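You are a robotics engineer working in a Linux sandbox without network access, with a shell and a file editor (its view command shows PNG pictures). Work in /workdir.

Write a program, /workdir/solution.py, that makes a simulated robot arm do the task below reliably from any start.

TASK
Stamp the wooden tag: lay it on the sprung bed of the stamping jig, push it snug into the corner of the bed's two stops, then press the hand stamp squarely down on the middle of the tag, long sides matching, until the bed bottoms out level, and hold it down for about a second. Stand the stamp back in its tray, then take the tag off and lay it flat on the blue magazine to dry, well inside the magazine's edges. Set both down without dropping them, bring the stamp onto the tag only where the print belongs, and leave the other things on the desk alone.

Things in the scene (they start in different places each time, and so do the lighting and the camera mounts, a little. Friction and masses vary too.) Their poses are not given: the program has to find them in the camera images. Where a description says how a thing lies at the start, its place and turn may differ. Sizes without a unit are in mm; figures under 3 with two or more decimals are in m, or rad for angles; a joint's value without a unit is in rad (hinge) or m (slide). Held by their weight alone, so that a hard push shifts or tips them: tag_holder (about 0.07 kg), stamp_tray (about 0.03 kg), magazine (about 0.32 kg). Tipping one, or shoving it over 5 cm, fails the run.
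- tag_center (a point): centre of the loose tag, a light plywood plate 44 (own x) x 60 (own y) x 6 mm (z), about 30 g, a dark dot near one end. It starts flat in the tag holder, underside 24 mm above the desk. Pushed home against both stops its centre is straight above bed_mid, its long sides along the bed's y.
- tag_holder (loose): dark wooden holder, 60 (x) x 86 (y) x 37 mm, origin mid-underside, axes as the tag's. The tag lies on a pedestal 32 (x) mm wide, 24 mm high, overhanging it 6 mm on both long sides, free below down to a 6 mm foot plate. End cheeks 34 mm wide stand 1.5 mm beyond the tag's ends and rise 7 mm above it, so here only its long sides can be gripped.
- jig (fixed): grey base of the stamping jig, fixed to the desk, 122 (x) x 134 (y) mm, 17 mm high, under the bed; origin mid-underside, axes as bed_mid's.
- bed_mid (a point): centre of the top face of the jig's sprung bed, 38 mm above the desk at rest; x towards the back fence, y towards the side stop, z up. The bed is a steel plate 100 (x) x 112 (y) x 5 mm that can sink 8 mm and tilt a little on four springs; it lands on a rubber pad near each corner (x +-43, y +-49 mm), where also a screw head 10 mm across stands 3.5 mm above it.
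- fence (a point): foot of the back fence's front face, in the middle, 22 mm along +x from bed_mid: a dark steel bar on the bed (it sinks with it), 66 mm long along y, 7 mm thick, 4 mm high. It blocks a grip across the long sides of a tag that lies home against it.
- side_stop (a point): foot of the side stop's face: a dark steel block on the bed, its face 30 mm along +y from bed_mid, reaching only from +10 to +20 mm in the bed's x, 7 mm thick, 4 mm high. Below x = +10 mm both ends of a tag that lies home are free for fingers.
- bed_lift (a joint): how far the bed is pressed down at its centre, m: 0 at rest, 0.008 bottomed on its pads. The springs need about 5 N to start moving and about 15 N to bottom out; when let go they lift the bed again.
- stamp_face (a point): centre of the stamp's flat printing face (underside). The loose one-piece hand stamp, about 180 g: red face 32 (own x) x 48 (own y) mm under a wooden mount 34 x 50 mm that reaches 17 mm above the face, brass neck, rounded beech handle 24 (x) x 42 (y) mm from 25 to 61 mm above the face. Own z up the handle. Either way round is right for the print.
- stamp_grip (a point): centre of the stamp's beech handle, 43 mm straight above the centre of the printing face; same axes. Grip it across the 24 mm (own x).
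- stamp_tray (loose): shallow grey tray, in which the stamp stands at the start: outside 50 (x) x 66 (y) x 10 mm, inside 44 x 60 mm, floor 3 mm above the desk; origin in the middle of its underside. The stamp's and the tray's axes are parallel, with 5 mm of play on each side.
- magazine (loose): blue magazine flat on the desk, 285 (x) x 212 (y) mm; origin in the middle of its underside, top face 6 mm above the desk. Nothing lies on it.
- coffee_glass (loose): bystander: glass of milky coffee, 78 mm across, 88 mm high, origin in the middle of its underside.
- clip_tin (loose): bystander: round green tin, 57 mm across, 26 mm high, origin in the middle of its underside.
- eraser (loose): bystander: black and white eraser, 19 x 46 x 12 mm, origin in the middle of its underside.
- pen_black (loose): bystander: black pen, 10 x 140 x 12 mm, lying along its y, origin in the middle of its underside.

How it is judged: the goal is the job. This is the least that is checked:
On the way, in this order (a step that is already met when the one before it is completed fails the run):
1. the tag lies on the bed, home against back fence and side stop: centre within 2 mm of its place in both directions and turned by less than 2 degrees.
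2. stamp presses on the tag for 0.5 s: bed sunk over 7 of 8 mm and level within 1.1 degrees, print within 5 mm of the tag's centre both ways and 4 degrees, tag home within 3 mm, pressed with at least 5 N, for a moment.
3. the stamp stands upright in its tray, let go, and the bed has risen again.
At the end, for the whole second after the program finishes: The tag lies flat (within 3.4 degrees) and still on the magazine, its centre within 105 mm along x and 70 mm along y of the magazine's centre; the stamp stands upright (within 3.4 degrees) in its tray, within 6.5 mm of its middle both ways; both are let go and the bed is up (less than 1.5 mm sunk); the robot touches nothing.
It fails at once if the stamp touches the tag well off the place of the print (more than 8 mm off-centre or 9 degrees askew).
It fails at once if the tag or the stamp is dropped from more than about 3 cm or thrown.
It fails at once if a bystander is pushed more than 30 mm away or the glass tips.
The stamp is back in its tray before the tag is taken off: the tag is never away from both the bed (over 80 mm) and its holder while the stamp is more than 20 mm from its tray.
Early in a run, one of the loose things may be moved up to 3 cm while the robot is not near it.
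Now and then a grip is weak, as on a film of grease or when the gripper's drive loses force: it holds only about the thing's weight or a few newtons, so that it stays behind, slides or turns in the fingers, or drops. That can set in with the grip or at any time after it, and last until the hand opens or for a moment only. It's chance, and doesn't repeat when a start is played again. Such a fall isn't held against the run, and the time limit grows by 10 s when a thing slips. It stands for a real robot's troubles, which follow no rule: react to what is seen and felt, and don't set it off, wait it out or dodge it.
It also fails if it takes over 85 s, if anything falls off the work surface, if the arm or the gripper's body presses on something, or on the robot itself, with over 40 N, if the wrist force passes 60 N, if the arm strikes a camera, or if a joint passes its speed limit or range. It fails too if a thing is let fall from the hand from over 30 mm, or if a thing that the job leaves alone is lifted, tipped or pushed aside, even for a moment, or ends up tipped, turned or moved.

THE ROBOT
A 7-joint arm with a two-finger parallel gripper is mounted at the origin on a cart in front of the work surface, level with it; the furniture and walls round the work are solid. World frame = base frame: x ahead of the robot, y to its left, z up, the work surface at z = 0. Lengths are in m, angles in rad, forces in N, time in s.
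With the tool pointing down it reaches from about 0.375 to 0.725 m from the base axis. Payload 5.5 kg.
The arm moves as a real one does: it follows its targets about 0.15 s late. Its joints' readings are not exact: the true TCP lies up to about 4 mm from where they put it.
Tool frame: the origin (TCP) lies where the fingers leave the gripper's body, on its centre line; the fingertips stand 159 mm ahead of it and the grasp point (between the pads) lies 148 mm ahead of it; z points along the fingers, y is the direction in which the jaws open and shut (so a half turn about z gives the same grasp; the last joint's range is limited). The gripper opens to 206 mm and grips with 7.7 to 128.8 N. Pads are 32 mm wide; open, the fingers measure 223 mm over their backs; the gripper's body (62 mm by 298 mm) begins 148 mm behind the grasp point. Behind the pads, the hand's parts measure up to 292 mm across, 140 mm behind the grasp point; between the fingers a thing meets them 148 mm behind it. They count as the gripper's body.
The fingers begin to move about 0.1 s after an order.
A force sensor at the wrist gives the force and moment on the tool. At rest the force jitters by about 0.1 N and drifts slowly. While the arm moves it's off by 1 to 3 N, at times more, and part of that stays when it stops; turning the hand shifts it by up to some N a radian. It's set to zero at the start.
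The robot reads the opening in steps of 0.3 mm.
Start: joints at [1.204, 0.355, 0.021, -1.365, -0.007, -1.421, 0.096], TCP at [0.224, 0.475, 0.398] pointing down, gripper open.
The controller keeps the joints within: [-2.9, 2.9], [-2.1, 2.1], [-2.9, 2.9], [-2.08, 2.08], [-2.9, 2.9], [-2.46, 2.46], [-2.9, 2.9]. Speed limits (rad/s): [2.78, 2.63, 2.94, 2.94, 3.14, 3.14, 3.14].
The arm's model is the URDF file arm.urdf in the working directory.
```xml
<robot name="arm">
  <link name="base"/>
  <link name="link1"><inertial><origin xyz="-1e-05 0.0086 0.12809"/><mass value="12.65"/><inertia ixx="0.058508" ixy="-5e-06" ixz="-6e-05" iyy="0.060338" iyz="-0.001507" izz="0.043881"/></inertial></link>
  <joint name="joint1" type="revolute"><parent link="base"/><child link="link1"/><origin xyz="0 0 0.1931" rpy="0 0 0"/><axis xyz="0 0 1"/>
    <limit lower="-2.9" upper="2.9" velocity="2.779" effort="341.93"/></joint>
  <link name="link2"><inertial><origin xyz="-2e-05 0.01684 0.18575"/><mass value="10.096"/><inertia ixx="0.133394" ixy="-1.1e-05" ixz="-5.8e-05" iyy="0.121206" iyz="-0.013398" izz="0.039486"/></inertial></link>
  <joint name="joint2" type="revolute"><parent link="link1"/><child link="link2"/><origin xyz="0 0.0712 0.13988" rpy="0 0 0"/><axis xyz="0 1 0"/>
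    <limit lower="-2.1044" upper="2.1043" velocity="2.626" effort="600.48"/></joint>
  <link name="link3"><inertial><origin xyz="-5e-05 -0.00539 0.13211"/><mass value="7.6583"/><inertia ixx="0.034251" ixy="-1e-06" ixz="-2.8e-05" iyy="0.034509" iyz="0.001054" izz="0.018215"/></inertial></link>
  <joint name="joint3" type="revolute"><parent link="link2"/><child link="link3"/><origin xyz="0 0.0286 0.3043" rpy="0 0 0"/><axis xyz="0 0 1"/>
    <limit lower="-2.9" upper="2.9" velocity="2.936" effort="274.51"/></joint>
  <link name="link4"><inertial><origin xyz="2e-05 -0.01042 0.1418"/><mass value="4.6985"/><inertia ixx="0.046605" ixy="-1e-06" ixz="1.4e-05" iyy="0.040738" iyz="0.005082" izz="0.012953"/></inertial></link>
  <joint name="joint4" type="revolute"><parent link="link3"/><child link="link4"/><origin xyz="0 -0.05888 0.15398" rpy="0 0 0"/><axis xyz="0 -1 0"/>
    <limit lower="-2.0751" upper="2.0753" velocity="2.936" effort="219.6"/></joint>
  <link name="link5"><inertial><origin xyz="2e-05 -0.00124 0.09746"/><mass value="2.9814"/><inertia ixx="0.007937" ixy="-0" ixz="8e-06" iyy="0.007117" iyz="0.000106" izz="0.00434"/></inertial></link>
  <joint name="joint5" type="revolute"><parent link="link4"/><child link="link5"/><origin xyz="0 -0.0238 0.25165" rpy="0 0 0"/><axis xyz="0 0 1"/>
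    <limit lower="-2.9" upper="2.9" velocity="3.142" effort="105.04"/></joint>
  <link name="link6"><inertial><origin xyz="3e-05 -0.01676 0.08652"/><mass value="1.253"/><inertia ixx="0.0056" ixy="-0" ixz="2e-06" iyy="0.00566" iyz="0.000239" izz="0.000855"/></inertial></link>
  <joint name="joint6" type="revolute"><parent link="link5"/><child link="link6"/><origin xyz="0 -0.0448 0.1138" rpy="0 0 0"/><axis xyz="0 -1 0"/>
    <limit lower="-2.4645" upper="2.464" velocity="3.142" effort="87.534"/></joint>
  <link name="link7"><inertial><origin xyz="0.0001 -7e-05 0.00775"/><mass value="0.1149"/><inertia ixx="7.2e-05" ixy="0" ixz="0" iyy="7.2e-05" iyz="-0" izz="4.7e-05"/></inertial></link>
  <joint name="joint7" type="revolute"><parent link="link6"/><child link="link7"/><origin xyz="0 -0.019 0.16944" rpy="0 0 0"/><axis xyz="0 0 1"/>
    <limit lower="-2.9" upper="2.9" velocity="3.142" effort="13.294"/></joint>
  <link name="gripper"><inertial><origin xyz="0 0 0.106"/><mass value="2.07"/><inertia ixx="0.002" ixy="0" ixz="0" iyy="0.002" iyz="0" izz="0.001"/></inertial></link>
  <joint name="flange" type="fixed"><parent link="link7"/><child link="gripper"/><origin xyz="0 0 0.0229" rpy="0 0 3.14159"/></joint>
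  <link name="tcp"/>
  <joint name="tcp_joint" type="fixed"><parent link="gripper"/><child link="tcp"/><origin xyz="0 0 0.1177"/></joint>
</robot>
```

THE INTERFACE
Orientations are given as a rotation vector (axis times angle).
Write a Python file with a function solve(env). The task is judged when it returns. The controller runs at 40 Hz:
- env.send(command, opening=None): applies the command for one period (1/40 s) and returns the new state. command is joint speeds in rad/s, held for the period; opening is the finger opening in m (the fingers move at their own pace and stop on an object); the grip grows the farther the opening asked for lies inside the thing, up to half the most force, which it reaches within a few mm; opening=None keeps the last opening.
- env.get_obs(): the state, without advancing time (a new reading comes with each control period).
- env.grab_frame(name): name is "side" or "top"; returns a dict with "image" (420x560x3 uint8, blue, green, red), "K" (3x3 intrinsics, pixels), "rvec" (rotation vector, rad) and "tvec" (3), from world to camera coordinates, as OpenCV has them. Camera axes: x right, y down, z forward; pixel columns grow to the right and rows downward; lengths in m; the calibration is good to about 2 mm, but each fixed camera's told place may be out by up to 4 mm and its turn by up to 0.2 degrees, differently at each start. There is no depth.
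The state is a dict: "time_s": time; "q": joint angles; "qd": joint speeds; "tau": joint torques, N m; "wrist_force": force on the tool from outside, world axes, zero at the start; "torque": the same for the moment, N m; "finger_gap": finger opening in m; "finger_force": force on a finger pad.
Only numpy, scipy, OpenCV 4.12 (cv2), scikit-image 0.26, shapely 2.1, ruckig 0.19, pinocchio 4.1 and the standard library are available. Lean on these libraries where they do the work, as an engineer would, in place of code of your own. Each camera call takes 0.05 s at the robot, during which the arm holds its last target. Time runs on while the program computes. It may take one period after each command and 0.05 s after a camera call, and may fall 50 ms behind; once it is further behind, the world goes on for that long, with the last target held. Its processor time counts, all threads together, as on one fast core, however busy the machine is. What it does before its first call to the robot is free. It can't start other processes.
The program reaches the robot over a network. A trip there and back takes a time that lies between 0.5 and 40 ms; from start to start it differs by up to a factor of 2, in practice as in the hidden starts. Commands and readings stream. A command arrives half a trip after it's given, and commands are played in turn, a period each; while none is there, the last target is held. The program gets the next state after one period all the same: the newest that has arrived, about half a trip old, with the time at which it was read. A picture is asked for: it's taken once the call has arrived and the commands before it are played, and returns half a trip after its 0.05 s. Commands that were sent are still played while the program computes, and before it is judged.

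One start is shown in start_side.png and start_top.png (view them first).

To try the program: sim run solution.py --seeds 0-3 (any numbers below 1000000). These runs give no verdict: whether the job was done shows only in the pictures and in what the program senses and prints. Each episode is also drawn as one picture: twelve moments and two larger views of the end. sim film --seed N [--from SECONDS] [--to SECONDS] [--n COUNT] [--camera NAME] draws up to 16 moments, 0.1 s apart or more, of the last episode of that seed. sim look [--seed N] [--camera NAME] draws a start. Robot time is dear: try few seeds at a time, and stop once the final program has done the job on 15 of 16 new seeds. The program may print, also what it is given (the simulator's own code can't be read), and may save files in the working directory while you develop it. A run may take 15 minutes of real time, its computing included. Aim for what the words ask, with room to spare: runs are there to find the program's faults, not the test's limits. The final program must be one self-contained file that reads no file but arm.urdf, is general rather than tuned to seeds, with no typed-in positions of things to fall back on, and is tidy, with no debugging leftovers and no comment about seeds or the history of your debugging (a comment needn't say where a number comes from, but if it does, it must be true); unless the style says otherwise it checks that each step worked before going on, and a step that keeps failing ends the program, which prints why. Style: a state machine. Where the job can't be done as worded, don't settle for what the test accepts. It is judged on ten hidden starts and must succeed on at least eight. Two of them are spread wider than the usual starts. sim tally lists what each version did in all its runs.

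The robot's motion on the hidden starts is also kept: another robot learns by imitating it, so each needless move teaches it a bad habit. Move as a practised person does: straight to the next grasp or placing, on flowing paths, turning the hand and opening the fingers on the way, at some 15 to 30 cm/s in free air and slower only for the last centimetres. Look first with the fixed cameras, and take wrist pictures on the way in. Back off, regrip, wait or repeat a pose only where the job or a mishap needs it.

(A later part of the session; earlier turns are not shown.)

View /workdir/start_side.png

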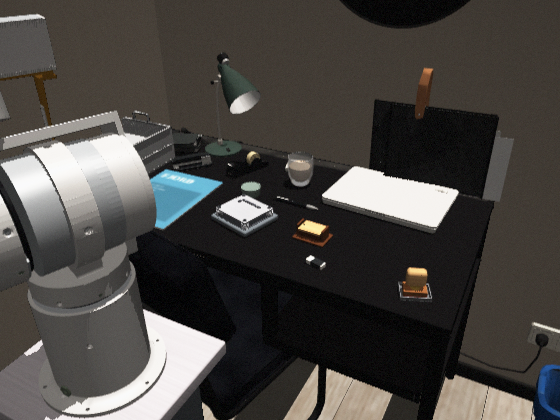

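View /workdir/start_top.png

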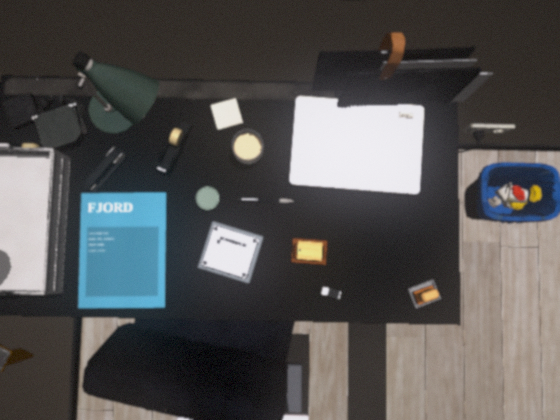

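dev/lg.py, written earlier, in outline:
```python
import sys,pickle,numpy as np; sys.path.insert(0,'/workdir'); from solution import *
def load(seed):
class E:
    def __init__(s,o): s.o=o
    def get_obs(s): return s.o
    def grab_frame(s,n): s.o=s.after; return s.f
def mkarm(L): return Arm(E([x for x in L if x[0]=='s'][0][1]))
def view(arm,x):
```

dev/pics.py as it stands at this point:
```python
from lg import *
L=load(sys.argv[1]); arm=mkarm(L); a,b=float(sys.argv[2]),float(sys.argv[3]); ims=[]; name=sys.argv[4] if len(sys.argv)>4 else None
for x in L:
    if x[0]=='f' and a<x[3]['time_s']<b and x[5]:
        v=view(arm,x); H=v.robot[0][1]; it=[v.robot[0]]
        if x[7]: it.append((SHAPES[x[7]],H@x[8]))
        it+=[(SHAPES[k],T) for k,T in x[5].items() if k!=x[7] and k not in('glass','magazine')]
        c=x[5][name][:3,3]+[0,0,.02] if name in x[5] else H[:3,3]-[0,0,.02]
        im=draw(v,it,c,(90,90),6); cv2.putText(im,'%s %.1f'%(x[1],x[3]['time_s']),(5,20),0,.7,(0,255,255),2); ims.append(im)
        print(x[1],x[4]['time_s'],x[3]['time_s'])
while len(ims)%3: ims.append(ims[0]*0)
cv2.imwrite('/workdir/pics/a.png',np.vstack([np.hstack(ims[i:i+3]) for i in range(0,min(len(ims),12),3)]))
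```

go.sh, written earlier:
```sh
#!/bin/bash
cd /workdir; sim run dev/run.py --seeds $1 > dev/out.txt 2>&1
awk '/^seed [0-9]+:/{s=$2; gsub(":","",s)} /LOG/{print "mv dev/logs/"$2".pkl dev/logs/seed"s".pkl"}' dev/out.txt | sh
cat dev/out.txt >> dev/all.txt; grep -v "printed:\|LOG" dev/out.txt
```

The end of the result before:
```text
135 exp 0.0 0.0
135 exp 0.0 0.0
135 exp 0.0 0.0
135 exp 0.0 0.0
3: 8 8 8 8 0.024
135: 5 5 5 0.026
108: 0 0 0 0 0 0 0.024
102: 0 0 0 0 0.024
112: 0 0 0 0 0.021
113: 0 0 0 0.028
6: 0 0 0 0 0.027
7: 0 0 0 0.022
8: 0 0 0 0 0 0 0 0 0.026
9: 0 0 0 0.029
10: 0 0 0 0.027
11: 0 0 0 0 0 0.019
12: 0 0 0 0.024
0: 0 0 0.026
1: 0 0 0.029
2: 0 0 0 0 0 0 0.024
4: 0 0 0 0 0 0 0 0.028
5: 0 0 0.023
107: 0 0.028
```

```bash
cd /workdir/dev; python3 - <<'E'
from lg import *
d=pickle.load(open('starts/135.pkl','rb')); t,s=pickle.load(open('exp3_312.pkl','rb'))[0]
sc=Scene(); sc.survey(View(d['top'],np.zeros(3)),View(d['side'],np.zeros(3))); sc.spot_magazine(View(dict(d['top'],image=t),np.zeros(3)))
v=View(dict(d['side'],image=s),sc.camera_shift('side',sc.pose['magazine'][:3,3])); v.raw=s; L=load(135); arm=mkarm(L); q=arm.joints
for i in range(30): q=arm.solve_joints(np.array([.5,-.15,.08,0,0]),q)
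print(q); arm.hand_pose(q); v.robot=[(hand_shape(.02),arm.hand_pose(q))]+[(link, arm.data.oMi[i].homogeneous) for i, link in enumerate(LINKS, 1)]
shape,pose,others=SHAPES['magazine'],sc.pose['magazine'],sc.solids('magazine'); ims=[]
starts = [frame(z=5 * MM) @ pose]
for a,b in 7 * DEG * np.vstack([np.eye(2), -np.eye(2)]):
    T = twisted(pose, (0, 0, 0, a, b, 0), pose); starts.append(frame(z=- apply(T, shape.corners)[:, 2].min()) @ T)
for st in starts:
    r=fit([v],shape,st,(0, 10 * MM, 12 * MM, 5 * DEG, 5 * DEG, 0),others,rounds=(1,)); m=fit([v],shape,r.pose,(0, 10 * MM, 12 * MM, 5 * DEG, 5 * DEG, 0),others); print('%.2f %.2f'%(r.support,m.support),tilt_of(m.pose)/DEG,m.pose[2,3]*1e3); ims.append(draw(v,[(shape,m.pose)],pose[:3,3],(110,110),3))
cv2.imwrite('/workdir/pics/a.png',np.hstack(ims))
E
```

View /workdir/pics/a.png

```text
[ 2.9 -1.7  0.  -1.8 -2.1 -2.4 -0.8]
0.00 0.00 0.0 5.0
0.00 0.00 7.000000000000024 17.366381435233517
0.00 0.00 7.000000000000024 12.918150400945631
0.00 0.00 7.000000000000024 17.366381435233517
0.00 0.00 7.000000000000024 12.918150400945631
```

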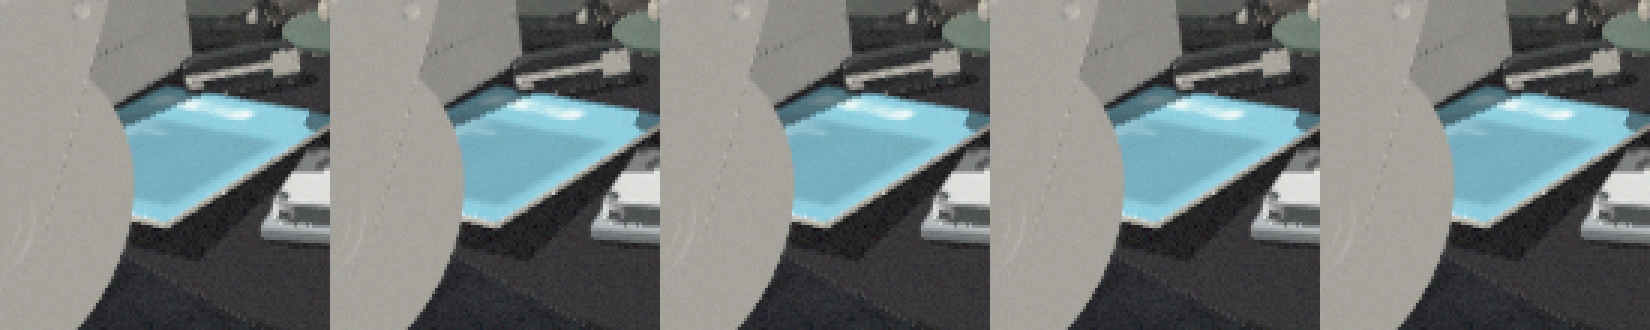

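```bash
cd /workdir/dev; cat > t12.py <<'E'
from lg import *
d=pickle.load(open('starts/135.pkl','rb')); t,s=pickle.load(open('exp3_312.pkl','rb'))[0]
sc=Scene(); sc.survey(View(d['top'],np.zeros(3)),View(d['side'],np.zeros(3))); sc.spot_magazine(View(dict(d['top'],image=t),np.zeros(3)))
v=View(dict(d['side'],image=s),sc.camera_shift('side',sc.pose['magazine'][:3,3])); v.raw=s; L=load(135); arm=mkarm(L); q=arm.joints
for u in np.linspace(0,1,50): q=arm.solve_joints(arm.origin*(1-u)+u*np.array([.5,-.15,.08,arm.origin[3],0]),q)
v.robot=[(hand_shape(.02),arm.hand_pose(q))]+[(link, arm.data.oMi[i].homogeneous) for i, link in enumerate(LINKS, 1)]
shape,pose,others=SHAPES['magazine'],sc.pose['magazine'],sc.solids('magazine'); ims=[]
starts = [frame(z=5 * MM) @ pose]
for a,b in 7 * DEG * np.vstack([np.eye(2), -np.eye(2)]):
    T = twisted(pose, (0, 0, 0, a, b, 0), pose); starts.append(frame(z=- apply(T, shape.corners)[:, 2].min()) @ T)
for st in starts:
    r=fit([v],shape,st,(0, 10 * MM, 12 * MM, 5 * DEG, 5 * DEG, 0),others,rounds=(1,)); m=fit([v],shape,r.pose,(0, 10 * MM, 12 * MM, 5 * DEG, 5 * DEG, 0),others); print('%.2f %.2f'%(r.support,m.support),tilt_of(m.pose)/DEG,m.pose[2,3]*1e3); ims.append(draw(v,[(shape,m.pose)],pose[:3,3],(110,110),3))
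sc.check_magazine_lies_flat(v); print(tilt_of(sc.pose['magazine'])/DEG)
E
python3 t12.py
```

```text
0.89 0.89 5.035197055408849 13.317912229832617
0.71 0.89 5.048801815505455 13.461554374700874
0.75 0.90 5.21049470462612 13.206756471722514
0.89 0.90 5.157758634518757 13.31100232031368
0.88 0.90 5.179197502305466 13.51662327333553
5.157758634518757
```

```bash
cd /workdir; mv dev/inject.py dev/inject_off.py; dev/go.sh 13-16 | grep -v "slip \[\|seen \[\|fingers \["
```

```text
seed 13: ran (29.51 s, 0.17 s of it while the program computed)
  peaks (forces smoothed over 0.04 s; joint_speed as a share of its limit): {'wrist_N': 32.34, 'joint_speed': 0.64}
      0.0 s  survey
      0.1 s  pick_tag
      4.4 s    gap 43.5 64 err [ 0.8 -0.   0.8]
      4.4 s  lay_tag
      5.7 s    along 0.1 up -1.4 grip z 1.4
      6.6 s    miss -0.2 at [ 0.8 -0.6] side [ 1.  -0.4] F 6 grip 68
      6.8 s  push_home
     11.1 s    force [ 7.2 16.1] -5.5
     11.2 s    stops felt [0.5 0.6] mm
     11.2 s  pick_stamp
     13.3 s    tag off [-0.1  0.1] -0.2 0.99
     13.6 s    gap 23.8 64 err [ 0.3 -1.1  0.8]
     13.6 s  press
     14.8 s    along 0.9 up -0.3 grip z -32.8
     15.7 s    miss -0.5 at [ 1.2 -0.4]
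     17.8 s    pressed with 26 N, 7.6 mm deep
     17.9 s    tray [-1.  0.] 0.91
     18.3 s  return_stamp
     19.4 s    along -0.1 up -0.7 grip z -32.8
     21.4 s    miss -0.0 at [ 0.5 -0.4] side [0.  0.1] F 32 grip 26
     21.6 s  pick_tag
     23.9 s    stamp off [-0.2 -0.3] 0.79
     24.2 s    gap 59.0 64 err [ 0.8 -0.7  0.8]
     24.2 s  set_out_tag
     25.8 s    along 2.3 up -1.3 grip z -1.5
     27.2 s    miss 0.2 at [-0.1  0.6] side [-0.2 -0.2] F 23 grip 17
     27.3 s  withdraw
     28.2 s    tag on magazine [38.8 -2.6] 0.97
     28.2 s  done
seed 14: ran (29.42 s, 0.19 s of it while the program computed)
  peaks (forces smoothed over 0.04 s; joint_speed as a share of its limit): {'wrist_N': 34.61, 'joint_speed': 0.67}
      0.0 s  survey
      0.1 s  pick_tag
      4.5 s    gap 43.5 64 err [ 1.7 -0.3  1.2]
      4.5 s  lay_tag
      5.8 s    along 0.5 up -0.6 grip z 1.0
      6.8 s    miss -0.4 at [ 0.9 -0.5] side [1.2 0.2] F 5 grip 68
      6.9 s  push_home
     10.8 s    force [ 8.4 13.7] -5.8
     10.9 s    stops felt [0.1 0.4] mm
     10.9 s  pick_stamp
     13.1 s    tag off [-0.1  0.6] -0.4 1.00
     13.4 s    gap 23.8 64 err [ 0.7 -0.8  0.8]
     13.4 s  press
     14.7 s    along 0.8 up -0.2 grip z -32.8
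     15.6 s    miss -0.1 at [ 1.  -0.9]
     17.7 s    pressed with 26 N, 8.0 mm deep
     17.8 s    tray [-1.8 -0.2] 0.91
     18.2 s  return_stamp
     19.4 s    along 0.6 up 0.0 grip z -32.8
     21.4 s    miss 0.0 at [ 0.7 -0.1] side [-0.  0.] F 34 grip 26
     21.6 s  pick_tag
     23.9 s    stamp off [0.9 0.2] 0.88
     24.2 s    gap 59.0 64 err [ 0.9 -0.   0.7]
     24.2 s  set_out_tag
     25.8 s    along 2.0 up -2.6 grip z -1.4
     27.1 s    miss 0.2 at [-0.6  0.5] side [-0.3 -0.2] F 21 grip 18
     27.2 s  withdraw
     28.1 s    tag on magazine [37.8 -3. ] 0.95
     28.1 s  done
seed 15: ran (31.03 s, 0.17 s of it while the program computed)
  peaks (forces smoothed over 0.04 s; joint_speed as a share of its limit): {'wrist_N': 26.36, 'joint_speed': 0.64}
      0.0 s  survey
      0.1 s  pick_tag
      4.2 s    gap 43.5 64 err [1.  0.3 0.8]
      4.2 s  lay_tag
      5.3 s    along 4.9 up -1.6 grip z 1.4
      6.3 s    miss -0.2 at [ 1.  -0.2] side [-0.1 -0.5] F 6 grip 67
      6.4 s  push_home
     10.4 s    force [ 9.6 15.1] -4.0
     10.6 s    stops felt [ 1.9 -0.4] mm
     10.6 s  pick_stamp
     13.1 s    tag off [0.5 0.1] 0.1 1.00
     13.3 s    gap 23.8 64 err [ 0.7 -0.1  0.7]
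     13.3 s  press
     13.7 s    the grip on the stamp has gone weak
     13.7 s  pick_stamp
     14.1 s    tag off [0.2 0.1] 0.1 1.00
     14.3 s    gap 23.8 64 err [ 0.4 -0.3  0.3]
     14.3 s  press
     15.8 s    along -2.2 up -0.1 grip z -32.3
     16.7 s    miss -0.6 at [ 1.2 -0.5]
     18.9 s    pressed with 28 N, 7.7 mm deep
     18.9 s    tray [ 0.1 -0.4] 0.86
     19.3 s  return_stamp
     20.8 s    along 4.9 up 0.1 grip z -32.3
     22.8 s    miss -0.1 at [ 0.4 -0.4] side [0.5 0. ] F 17 grip 26
     23.0 s  pick_tag
     25.5 s    stamp off [0.3 0.4] 0.78
     25.8 s    gap 59.0 64 err [ 0.9 -0.3  0.8]
     25.8 s  set_out_tag
     27.4 s    along 0.2 up -2.4 grip z -1.5
     28.7 s    miss 0.4 at [-0.6  0.6] side [0.2 0.4] F 9 grip 17
     28.9 s  withdraw
     29.7 s    tag on magazine [38.9 -2.1] 1.00
     29.7 s  done
seed 16: ran (28.68 s, 0.47 s of it while the program computed)
  peaks (forces smoothed over 0.04 s; joint_speed as a share of its limit): {'wrist_N': 27.88, 'joint_speed': 0.5}
      0.0 s  survey
      0.1 s  pick_tag
      4.0 s    gap 43.5 64 err [0.9 0.4 0.8]
      4.0 s  lay_tag
      5.2 s    along -0.0 up -1.2 grip z 1.4
      6.2 s    miss -0.3 at [ 1.  -0.5] side [1.1 1.1] F 6 grip 5
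      6.3 s  push_home
     10.1 s    force [ 8.9 14.7] -5.5
     10.2 s    stops felt [-1.3  1. ] mm
     10.2 s  pick_stamp
     12.3 s    tag off [ 0.4 -0. ] 2.4 1.00
     12.6 s    gap 23.8 64 err [ 0.5 -0.8  0.8]
     12.6 s  press
     13.7 s    along 0.6 up -0.5 grip z -32.8
     14.6 s    miss -0.5 at [ 0.9 -0.9]
     16.8 s    pressed with 29 N, 7.7 mm deep
     16.9 s    tray [-0.1 -1.4] 0.99
     17.3 s  return_stamp
     18.4 s    along -0.1 up -1.1 grip z -32.8
     20.1 s    miss 2.1 at [ 0.6 -0.5] side [-0.1  0.9] F 19 grip 26
     20.1 s    the stamp has come down on the tray's rim
     20.1 s  return_stamp
     20.5 s    along 0.6 up -2.8 grip z -32.8
     22.9 s    miss 2.1 at [ 0.5 -0.2] side [-0.1  0.8] F 28 grip 26
     22.9 s    the stamp has come down on the tray's rim
     22.9 s  return_stamp
     23.3 s    along 0.6 up -2.8 grip z -32.8
     24.4 s    miss 8.7 at [ 1.3 -0.4] side [-0.4  0.5] F 18 grip 26
     24.4 s    the stamp has come down on the tray's rim
     24.4 s  return_stamp
     24.9 s    along 0.4 up -2.7 grip z -32.8
     26.1 s    miss 8.7 at [ 1.5 -0.3] side [-0.9  0.5] F 20 grip 26
     26.1 s    the stamp has come down on the tray's rim
     26.1 s  return_stamp
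     26.5 s    along 0.8 up -2.9 grip z -32.8
     27.4 s    miss 9.0 at [0.1 0.2] side [ 0.6 -1.9] F 4 grip 26
     27.4 s    the stamp has come down on the tray's rim
    gave up: return_stamp failed 5 times: the stamp has come down on the tray's rim
seed 13 drawn, picture: /workdir/pics/film_93_13.png
seed 14 drawn, picture: /workdir/pics/film_93_14.png
seed 15 drawn, picture: /workdir/pics/film_93_15.png
seed 16 drawn, picture: /workdir/pics/film_93_16.png
4 run
```

```bash
cd /workdir/dev; awk '/^seed 16:/{p=1} p' out.txt | grep -v "^seed.*drawn" | head -40; python3 lg.py 16 7.9 10.6 3 jig;  python3 lg.py 16 16.8 20.2 5; python3 pics.py 16 9 13 jig; cat > t13.py <<'E'
from lg import *
for seed in sys.argv[1:]:
    L=load(seed); arm=mkarm(L); t0=[x[1] for x in L if x[0]=='m' and 'stops felt' in x[2]][0]; print(seed,end=': ')
    for x in [x for x in L if x[0]=='f' and x[3]['time_s']>t0+.5 and not x[7]]:
        v=view(arm,x); P=x[5]; B=P['jig']@frame(z=BED_TOP)
        if v.share_seen(SHAPES['tag'],B)<.9 or np.linalg.norm((P['tag']-B)[:3,3])>.01: continue
        t=fit([v],SHAPES['tag'],B,flat(.006,.08),[(SHAPES['jig'],P['jig'])]); j=fit([v],SHAPES['jig'],P['jig'],flat(.004,.04),[(SHAPES['tag'],B)])
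        print('%.0f'%x[3]['time_s'],x[1][0],relative(B,t.pose)[:2,3]*1e3,'%.1f'%(yaw_of(relative(B,t.pose))/DEG),'(j %.1f)'%(yaw_of(relative(P['jig'],j.pose))/DEG),end='; ')
    print()
E
python3 t13.py 16 13 14 15 135 108 102 112
```

View /workdir/pics/a.png

```text
seed 16: ran (28.68 s, 0.47 s of it while the program computed)
  peaks (forces smoothed over 0.04 s; joint_speed as a share of its limit): {'wrist_N': 27.88, 'joint_speed': 0.5}
  printed:
      0.0 s  survey
    LOG 0209215
      0.1 s  pick_tag
      3.0 s    fingers [1.8 0. ] 0.75
      3.0 s    seen [-0.3 -0.1] -0.5 1.00
      4.0 s    gap 43.5 64 err [0.9 0.4 0.8]
      4.0 s  lay_tag
      5.2 s    fingers [-0.8 -0.8] 0.92
      5.2 s    slip [ 0.1 -1.4] -0.8 0.89
      5.2 s    along -0.0 up -1.2 grip z 1.4
      6.2 s    miss -0.3 at [ 1.  -0.5] side [1.1 1.1] F 6 grip 5
      6.3 s  push_home
     10.1 s    force [ 8.9 14.7] -5.5
     10.2 s    stops felt [-1.3  1. ] mm
     10.2 s  pick_stamp
     11.3 s    fingers [ 0.7 -1.9] 0.92
     11.3 s    seen [0.1 0.2] -0.6 0.85
     12.3 s    tag off [ 0.4 -0. ] 2.4 1.00
     12.6 s    gap 23.8 64 err [ 0.5 -0.8  0.8]
     12.6 s  press
     13.7 s    fingers [ 0.6 -1.2] 0.93
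     13.7 s    slip [ 0.7 -0.4] -0.6 0.72
     13.7 s    along 0.6 up -0.5 grip z -32.8
     14.6 s    miss -0.5 at [ 0.9 -0.9]
     16.8 s    pressed with 29 N, 7.7 mm deep
     16.9 s    tray [-0.1 -1.4] 0.99
     17.3 s  return_stamp
     18.4 s    fingers [ 0.1 -0.2] 0.93
     18.4 s    slip [ 0. -1.] -0.1 0.77
     18.4 s    along -0.1 up -1.1 grip z -32.8
     20.1 s    miss 2.1 at [ 0.6 -0.5] side [-0.1  0.9] F 19 grip 26
     20.1 s    the stamp has come down on the tray's rim
     20.1 s  return_stamp
     20.5 s    fingers [-0.   0.1] 0.92
     20.5 s    slip [ 1.1 -3. ] -1.2 0.68
     20.5 s    along 0.6 up -2.8 grip z -32.8
     22.9 s    miss 2.1 at [ 0.5 -0.2] side [-0.1  0.8] F 28 grip 26
7.975 cmd [-37.9 -38.5  39.7] act [-38.8 -39.6  40.6] -45.0 F [-1.1 -0.1 -0.3] gap 50.1 0
8.050 cmd [-34.7 -35.9  39.7] act [-38.9 -39.6  40.1] -45.1 F [-0.9 -0.  -0.1] gap 50.1 0
8.125 cmd [-31.3 -33.3  39.7] act [-39.1 -39.2  39.4] -45.3 F [-2.  -0.4 -0.3] gap 50.1 0
8.200 cmd [-27.9 -31.2  39.7] act [-36.8 -37.6  38.9] -45.4 F [-1.9 -0.7  0.1] gap 50.1 0
8.275 cmd [-24.6 -30.   39.7] act [-31.2 -35.3  39.1] -45.3 F [-1.3 -0.  -0.5] gap 50.1 0
8.350 cmd [-22.  -29.2  39.7] act [-26.2 -32.7  39.7] -45.2 F [-1.1 -0.1 -0.2] gap 50.1 0
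8.425 cmd [-20.1 -28.7  39.7] act [-22.3 -30.7  40. ] -45.1 F [-1.2  0.1 -0. ] gap 50.1 0
8.500 cmd [-18.7 -28.4  39.7] act [-19.8 -29.4  40. ] -45.0 F [-1.1  0.4 -0.4] gap 50.1 0
8.575 cmd [-17.7 -28.3  39.7] act [-18.5 -28.6  39.9] -45.0 F [-1.2  0.1 -0. ] gap 50.1 0
8.650 cmd [-16.9 -28.2  39.7] act [-17.8 -28.2  39.8] -45.0 F [-1.3 -0.   0.1] gap 50.1 0
8.725 cmd [-16.1 -28.1  39.7] act [-17.1 -28.1  39.8] -45.0 F [-1.4  0.1 -0.2] gap 50.1 0
8.800 cmd [-15.4 -28.   39.7] act [-16.3 -28.   39.9] -45.1 F [-1.2  0.1  0. ] gap 50.1 0
8.875 cmd [-14.6 -28.   39.7] act [-15.6 -27.9  40. ] -45.1 F [-1.   0.1 -0. ] gap 50.1 0
8.950 cmd [-13.9 -28.   39.7] act [-14.8 -27.9  40. ] -45.1 F [-1.8 -0.  -0.1] gap 50.1 0
9.025 cmd [-13.1 -28.   39.7] act [-14.4 -27.8  40. ] -45.1 F [-3.7 -0.3  0.5] gap 50.1 1
9.100 cmd [-13.7 -27.8  39.7] act [-14.1 -27.7  39.9] -45.0 F [-6.1 -1.   1.7] gap 50.1 2
9.175 cmd [-14.2 -27.2  39.7] act [-14.  -27.6  39.8] -45.0 F [-7.6 -1.5  2.4] gap 50.1 3
9.250 cmd [-14.2 -26.4  39.7] act [-13.9 -27.6  39.8] -45.0 F [-8.2 -2.1  2.4] gap 50.1 3
9.325 cmd [-14.2 -25.7  39.7] act [-13.9 -27.2  39.8] -45.0 F [-9.4 -2.7  3.2] gap 50.1 4
9.400 cmd [-14.2 -24.9  39.7] act [-13.7 -26.7  39.8] -45.0 F [-11.   -3.    3.4] gap 50.1 5
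9.475 cmd [-14.2 -24.2  39.7] act [-13.6 -26.   39.8] -45.0 F [-12.6  -3.4   4.3] gap 50.1 6
9.550 cmd [-14.2 -23.4  39.7] act [-13.4 -25.4  39.8] -45.0 F [-14.4  -3.9   5.1] gap 50.1 7
9.625 cmd [-14.2 -22.7  39.7] act [-13.5 -24.7  39.7] -45.0 F [-13.1  -3.5   4.6] gap 50.1 6
9.700 cmd [-14.2 -21.9  39.7] act [-13.7 -23.9  39.5] -45.0 F [-12.2  -3.2   4.6] gap 50.1 5
9.775 cmd [-14.2 -21.2  39.7] act [-13.7 -23.1  39.4] -45.0 F [-11.5  -6.8   4.9] gap 50.1 5
9.850 cmd [-14.2 -20.4  39.7] act [-13.8 -22.7  39.4] -45.0 F [-11.3  -8.2   5.1] gap 50.1 5
9.925 cmd [-14.2 -19.7  39.7] act [-13.9 -22.2  39.3] -45.0 F [-11.5  -9.8   5.5] gap 50.1 6
10.000 cmd [-14.2 -18.9  39.7] act [-14.1 -21.7  39.2] -45.0 F [-10.2 -12.2   5.3] gap 50.1 7
    ##   force [ 8.9 14.7] -5.5
10.075 cmd [-14.1 -20.6  39.7] act [-14.1 -21.4  39.2] -45.0 F [ -9.8 -15.6   5.1] gap 50.1 9
    pic top 10.1 10.15
    pic side 10.15 10.2
    ##   stops felt [-1.3  1. ] mm
    ## pick_stamp
10.250 cmd [-14.2 -21.5  39.7] act [-14.1 -21.3  39.2] -45.0 F [-1.6 -0.7 -0.2] gap 59.8 0
10.325 cmd [-15.1 -22.5  39.7] act [-14.1 -21.2  39.2] -44.9 F [-0.9  0.2  0.1] gap 61.5 0
10.400 cmd [-16.5 -23.9  39.8] act [-14.  -21.2  39.2] -44.8 F [-1.1  0.2 -0.3] gap 61.8 0
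10.475 cmd [-17.1 -24.4  41.4] act [-14.3 -21.8  39.3] -44.7 F [-0.5  0.6 -0.3] gap 62.0 0
10.550 cmd [-17.1 -24.5  46.3] act [-15.8 -22.8  39.9] -44.7 F [-1.8 -0.  -0.5] gap 62.0 0
    pic top 16.7833 16.8333
    pic side 16.8333 16.8833
    ##   tray [-0.1 -1.4] 0.99
17.008 cmd [ 468.4 -132.9   68.4] act [ 468.4 -133.2   68.4] -3.8 F [-5.1 -3.5 27.1] gap 23.8 64
17.133 cmd [ 469.2 -133.2   73.2] act [ 468.4 -133.2   68.4] -3.8 F [-6.  -3.2 22.4] gap 23.8 64
17.258 cmd [ 469.2 -133.2   78.2] act [ 468.4 -133.2   69.8] -3.8 F [ 1.3 -1.2 10. ] gap 23.8 64
    ## return_stamp
17.383 cmd [ 469.2 -133.2   82.1] act [ 468.5 -133.2   73. ] -3.8 F [2.1 0.3 6.2] gap 23.8 64
17.508 cmd [ 469.2 -133.2   89.5] act [ 467.9 -133.2   77.2] -3.8 F [ 1.1  0.  -3.3] gap 23.8 64
17.633 cmd [ 468.8 -136.9   99.9] act [ 466.4 -132.7   85.1] -3.8 F [ 0.5  0.5 -3.4] gap 23.8 64
17.758 cmd [ 467.1 -151.6  104.4] act [ 469.5 -134.6   97.5] -3.7 F [ 1.5  2.4 -1.4] gap 23.8 64
17.883 cmd [ 463.9 -178.7  104.5] act [ 470.9 -147.7  105.4] -4.3 F [ 1.3  2.4 -2.7] gap 23.8 64
18.008 cmd [ 459.8 -214.5  104.5] act [ 467.8 -173.8  108.6] -5.8 F [ 0.6  0.7 -1.7] gap 23.8 64
18.133 cmd [ 455.5 -251.2  102.1] act [ 463.3 -208.5  108.8] -7.9 F [ 1.6  0.4 -2.5] gap 23.8 64
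18.258 cmd [ 452.  -281.3   89.7] act [ 460.  -246.   106.6] -10.1 F [ 3.2 -1.4 -2.7] gap 23.8 64
    pic side 18.3333 18.3833
    ##   fingers [ 0.1 -0.2] 0.93
    ##   slip [ 0. -1.] -0.1 0.77
    ##   along -0.1 up -1.1 grip z -32.8
18.433 cmd [ 449.9 -299.2   70.1] act [ 452.8 -285.8   90.2] -12.7 F [ 0.6 -2.7 -1.4] gap 23.8 64
18.558 cmd [ 449.3 -304.9   52.9] act [ 452.4 -298.1   75. ] -13.3 F [ 1.  -1.  -0.8] gap 23.8 28
18.683 cmd [ 449.2 -305.2   46. ] act [ 453.  -303.5   58.1] -13.6 F [ 1.4 -0.4 -3. ] gap 23.8 28
18.808 cmd [ 449.2 -305.2   44.7] act [ 449.  -302.7   46.8] -13.5 F [-0.5  0.2 -3.6] gap 23.8 28
18.933 cmd [ 449.2 -305.2   43.8] act [ 449.7 -303.4   45.2] -13.5 F [ 0.5 -0.1 -1.9] gap 23.8 28
19.058 cmd [ 449.2 -305.2   42.9] act [ 450.7 -304.6   45.2] -13.5 F [ 0.5  0.4 -2.4] gap 23.8 28
19.183 cmd [ 449.2 -305.2   42. ] act [ 451.  -305.6   44.7] -13.5 F [ 0.6 -0.2 -2.3] gap 23.8 28
19.308 cmd [ 449.2 -305.2   41.2] act [ 450.6 -305.8   43.3] -13.6 F [ 0.4  0.3 -2.2] gap 23.8 28
19.433 cmd [ 449.2 -305.2   40.3] act [ 449.8 -305.6   41.8] -13.6 F [ 0.7  0.4 -2.4] gap 23.8 26
19.558 cmd [ 449.2 -305.2   39.4] act [ 449.8 -305.6   40.8] -13.6 F [ 0.9  0.1 -2. ] gap 23.8 22
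19.683 cmd [ 449.2 -305.2   38.5] act [ 449.8 -305.6   40. ] -13.6 F [ 0.6  0.1 -2.1] gap 23.8 26
19.808 cmd [ 449.2 -305.2   37.7] act [ 449.7 -305.6   39.1] -13.6 F [ 0.7  0.1 -2.4] gap 23.8 26
19.933 cmd [ 449.2 -305.2   36.8] act [ 449.7 -305.6   38.2] -13.6 F [ 0.7 -0.1 -2.2] gap 23.8 26
20.058 cmd [ 449.2 -305.2   37.7] act [ 449.7 -305.7   37.6] -13.6 F [-0.6  2.2 18.6] gap 23.8 26
    ##   miss 2.1 at [ 0.6 -0.5] side [-0.1  0.9] F 19 grip 26
    ##   the stamp has come down on the tray's rim
    ## return_stamp
20.183 cmd [ 449.2 -305.2   39.3] act [ 449.7 -305.7   37.6] -13.6 F [ 0.   2.2 18.3] gap 23.8 64
top 10.1 10.15
side 10.15 10.2
side 11.275 11.3333
top 12.2583 12.3083
16: 11 s [-0.9 -0.5] -0.4 (j 0.8); 12 t [0.5 0.1] 2.0 (j 0.0); 
13: 12 s [-1.5 -0.1] -0.4 (j 0.9); 13 t [-0.   0.1] -0.1 (j 0.0); 22 t [-0.1  0.1] -0.2 (j -0.1); 23 s [-1.4  0.4] -0.2 (j 0.8); 
14: 12 s [-1.3 -0.4] -0.1 (j 2.1); 13 t [-0.1  0.7] -0.5 (j 0.1); 22 t [-0.3  0.5] -0.5 (j -0.1); 23 s [-0.6  0.3] 0.0 (j 1.4); 
15: 12 s [ 0.9 -1.5] -0.4 (j 0.2); 13 t [0.3 0.1] 0.1 (j 0.0); 14 t [0.3 0.1] 0.1 (j -0.0); 23 t [ 0.1 -0.1] -0.4 (j 0.0); 23 s [-0.1 -0.1] -1.0 (j 0.1); 25 s [-0.9  0.4] 0.4 (j 0.2); 
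135: 14 s [0.8 0. ] 0.3 (j 1.1); 15 t [-0.7  0.3] -0.5 (j -0.0); 26 t [-1.3  0.3] -1.2 (j -0.1); 26 s [-1.8  0.3] -0.4 (j 0.8); 29 s [-2.   0.4] 0.1 (j 0.5); 
108: 12 s [1.3 1.2] -1.0 (j 0.9); 13 t [0.3 0.4] -0.6 (j 0.2); 28 t [-0.   0.4] -0.7 (j -0.2); 28 s [-1.2 -0.1] -0.9 (j 0.8); 30 s [-2.6 -0.6] -3.0 (j 1.0); 
102: 13 s [-5.1 -1.9] -0.8 (j 0.4); 13 t [ 0.5 -0.2] 0.0 (j 0.1); 25 t [-0.7 -0.3] 0.0 (j 0.0); 25 s [-2.6 -0.3] -0.2 (j 0.5); 27 s [-0.8  0.4] -0.1 (j 0.3); 
112: 14 s [ 0.3 -0.5] -0.4 (j 0.5); 15 s [-0.1 -0.3] -0.7 (j 0.5); 22 s [-0.2 -0.2] -0.5 (j 0.6); 24 s [-0.5 -0.5] -0.5 (j -0.1);
```

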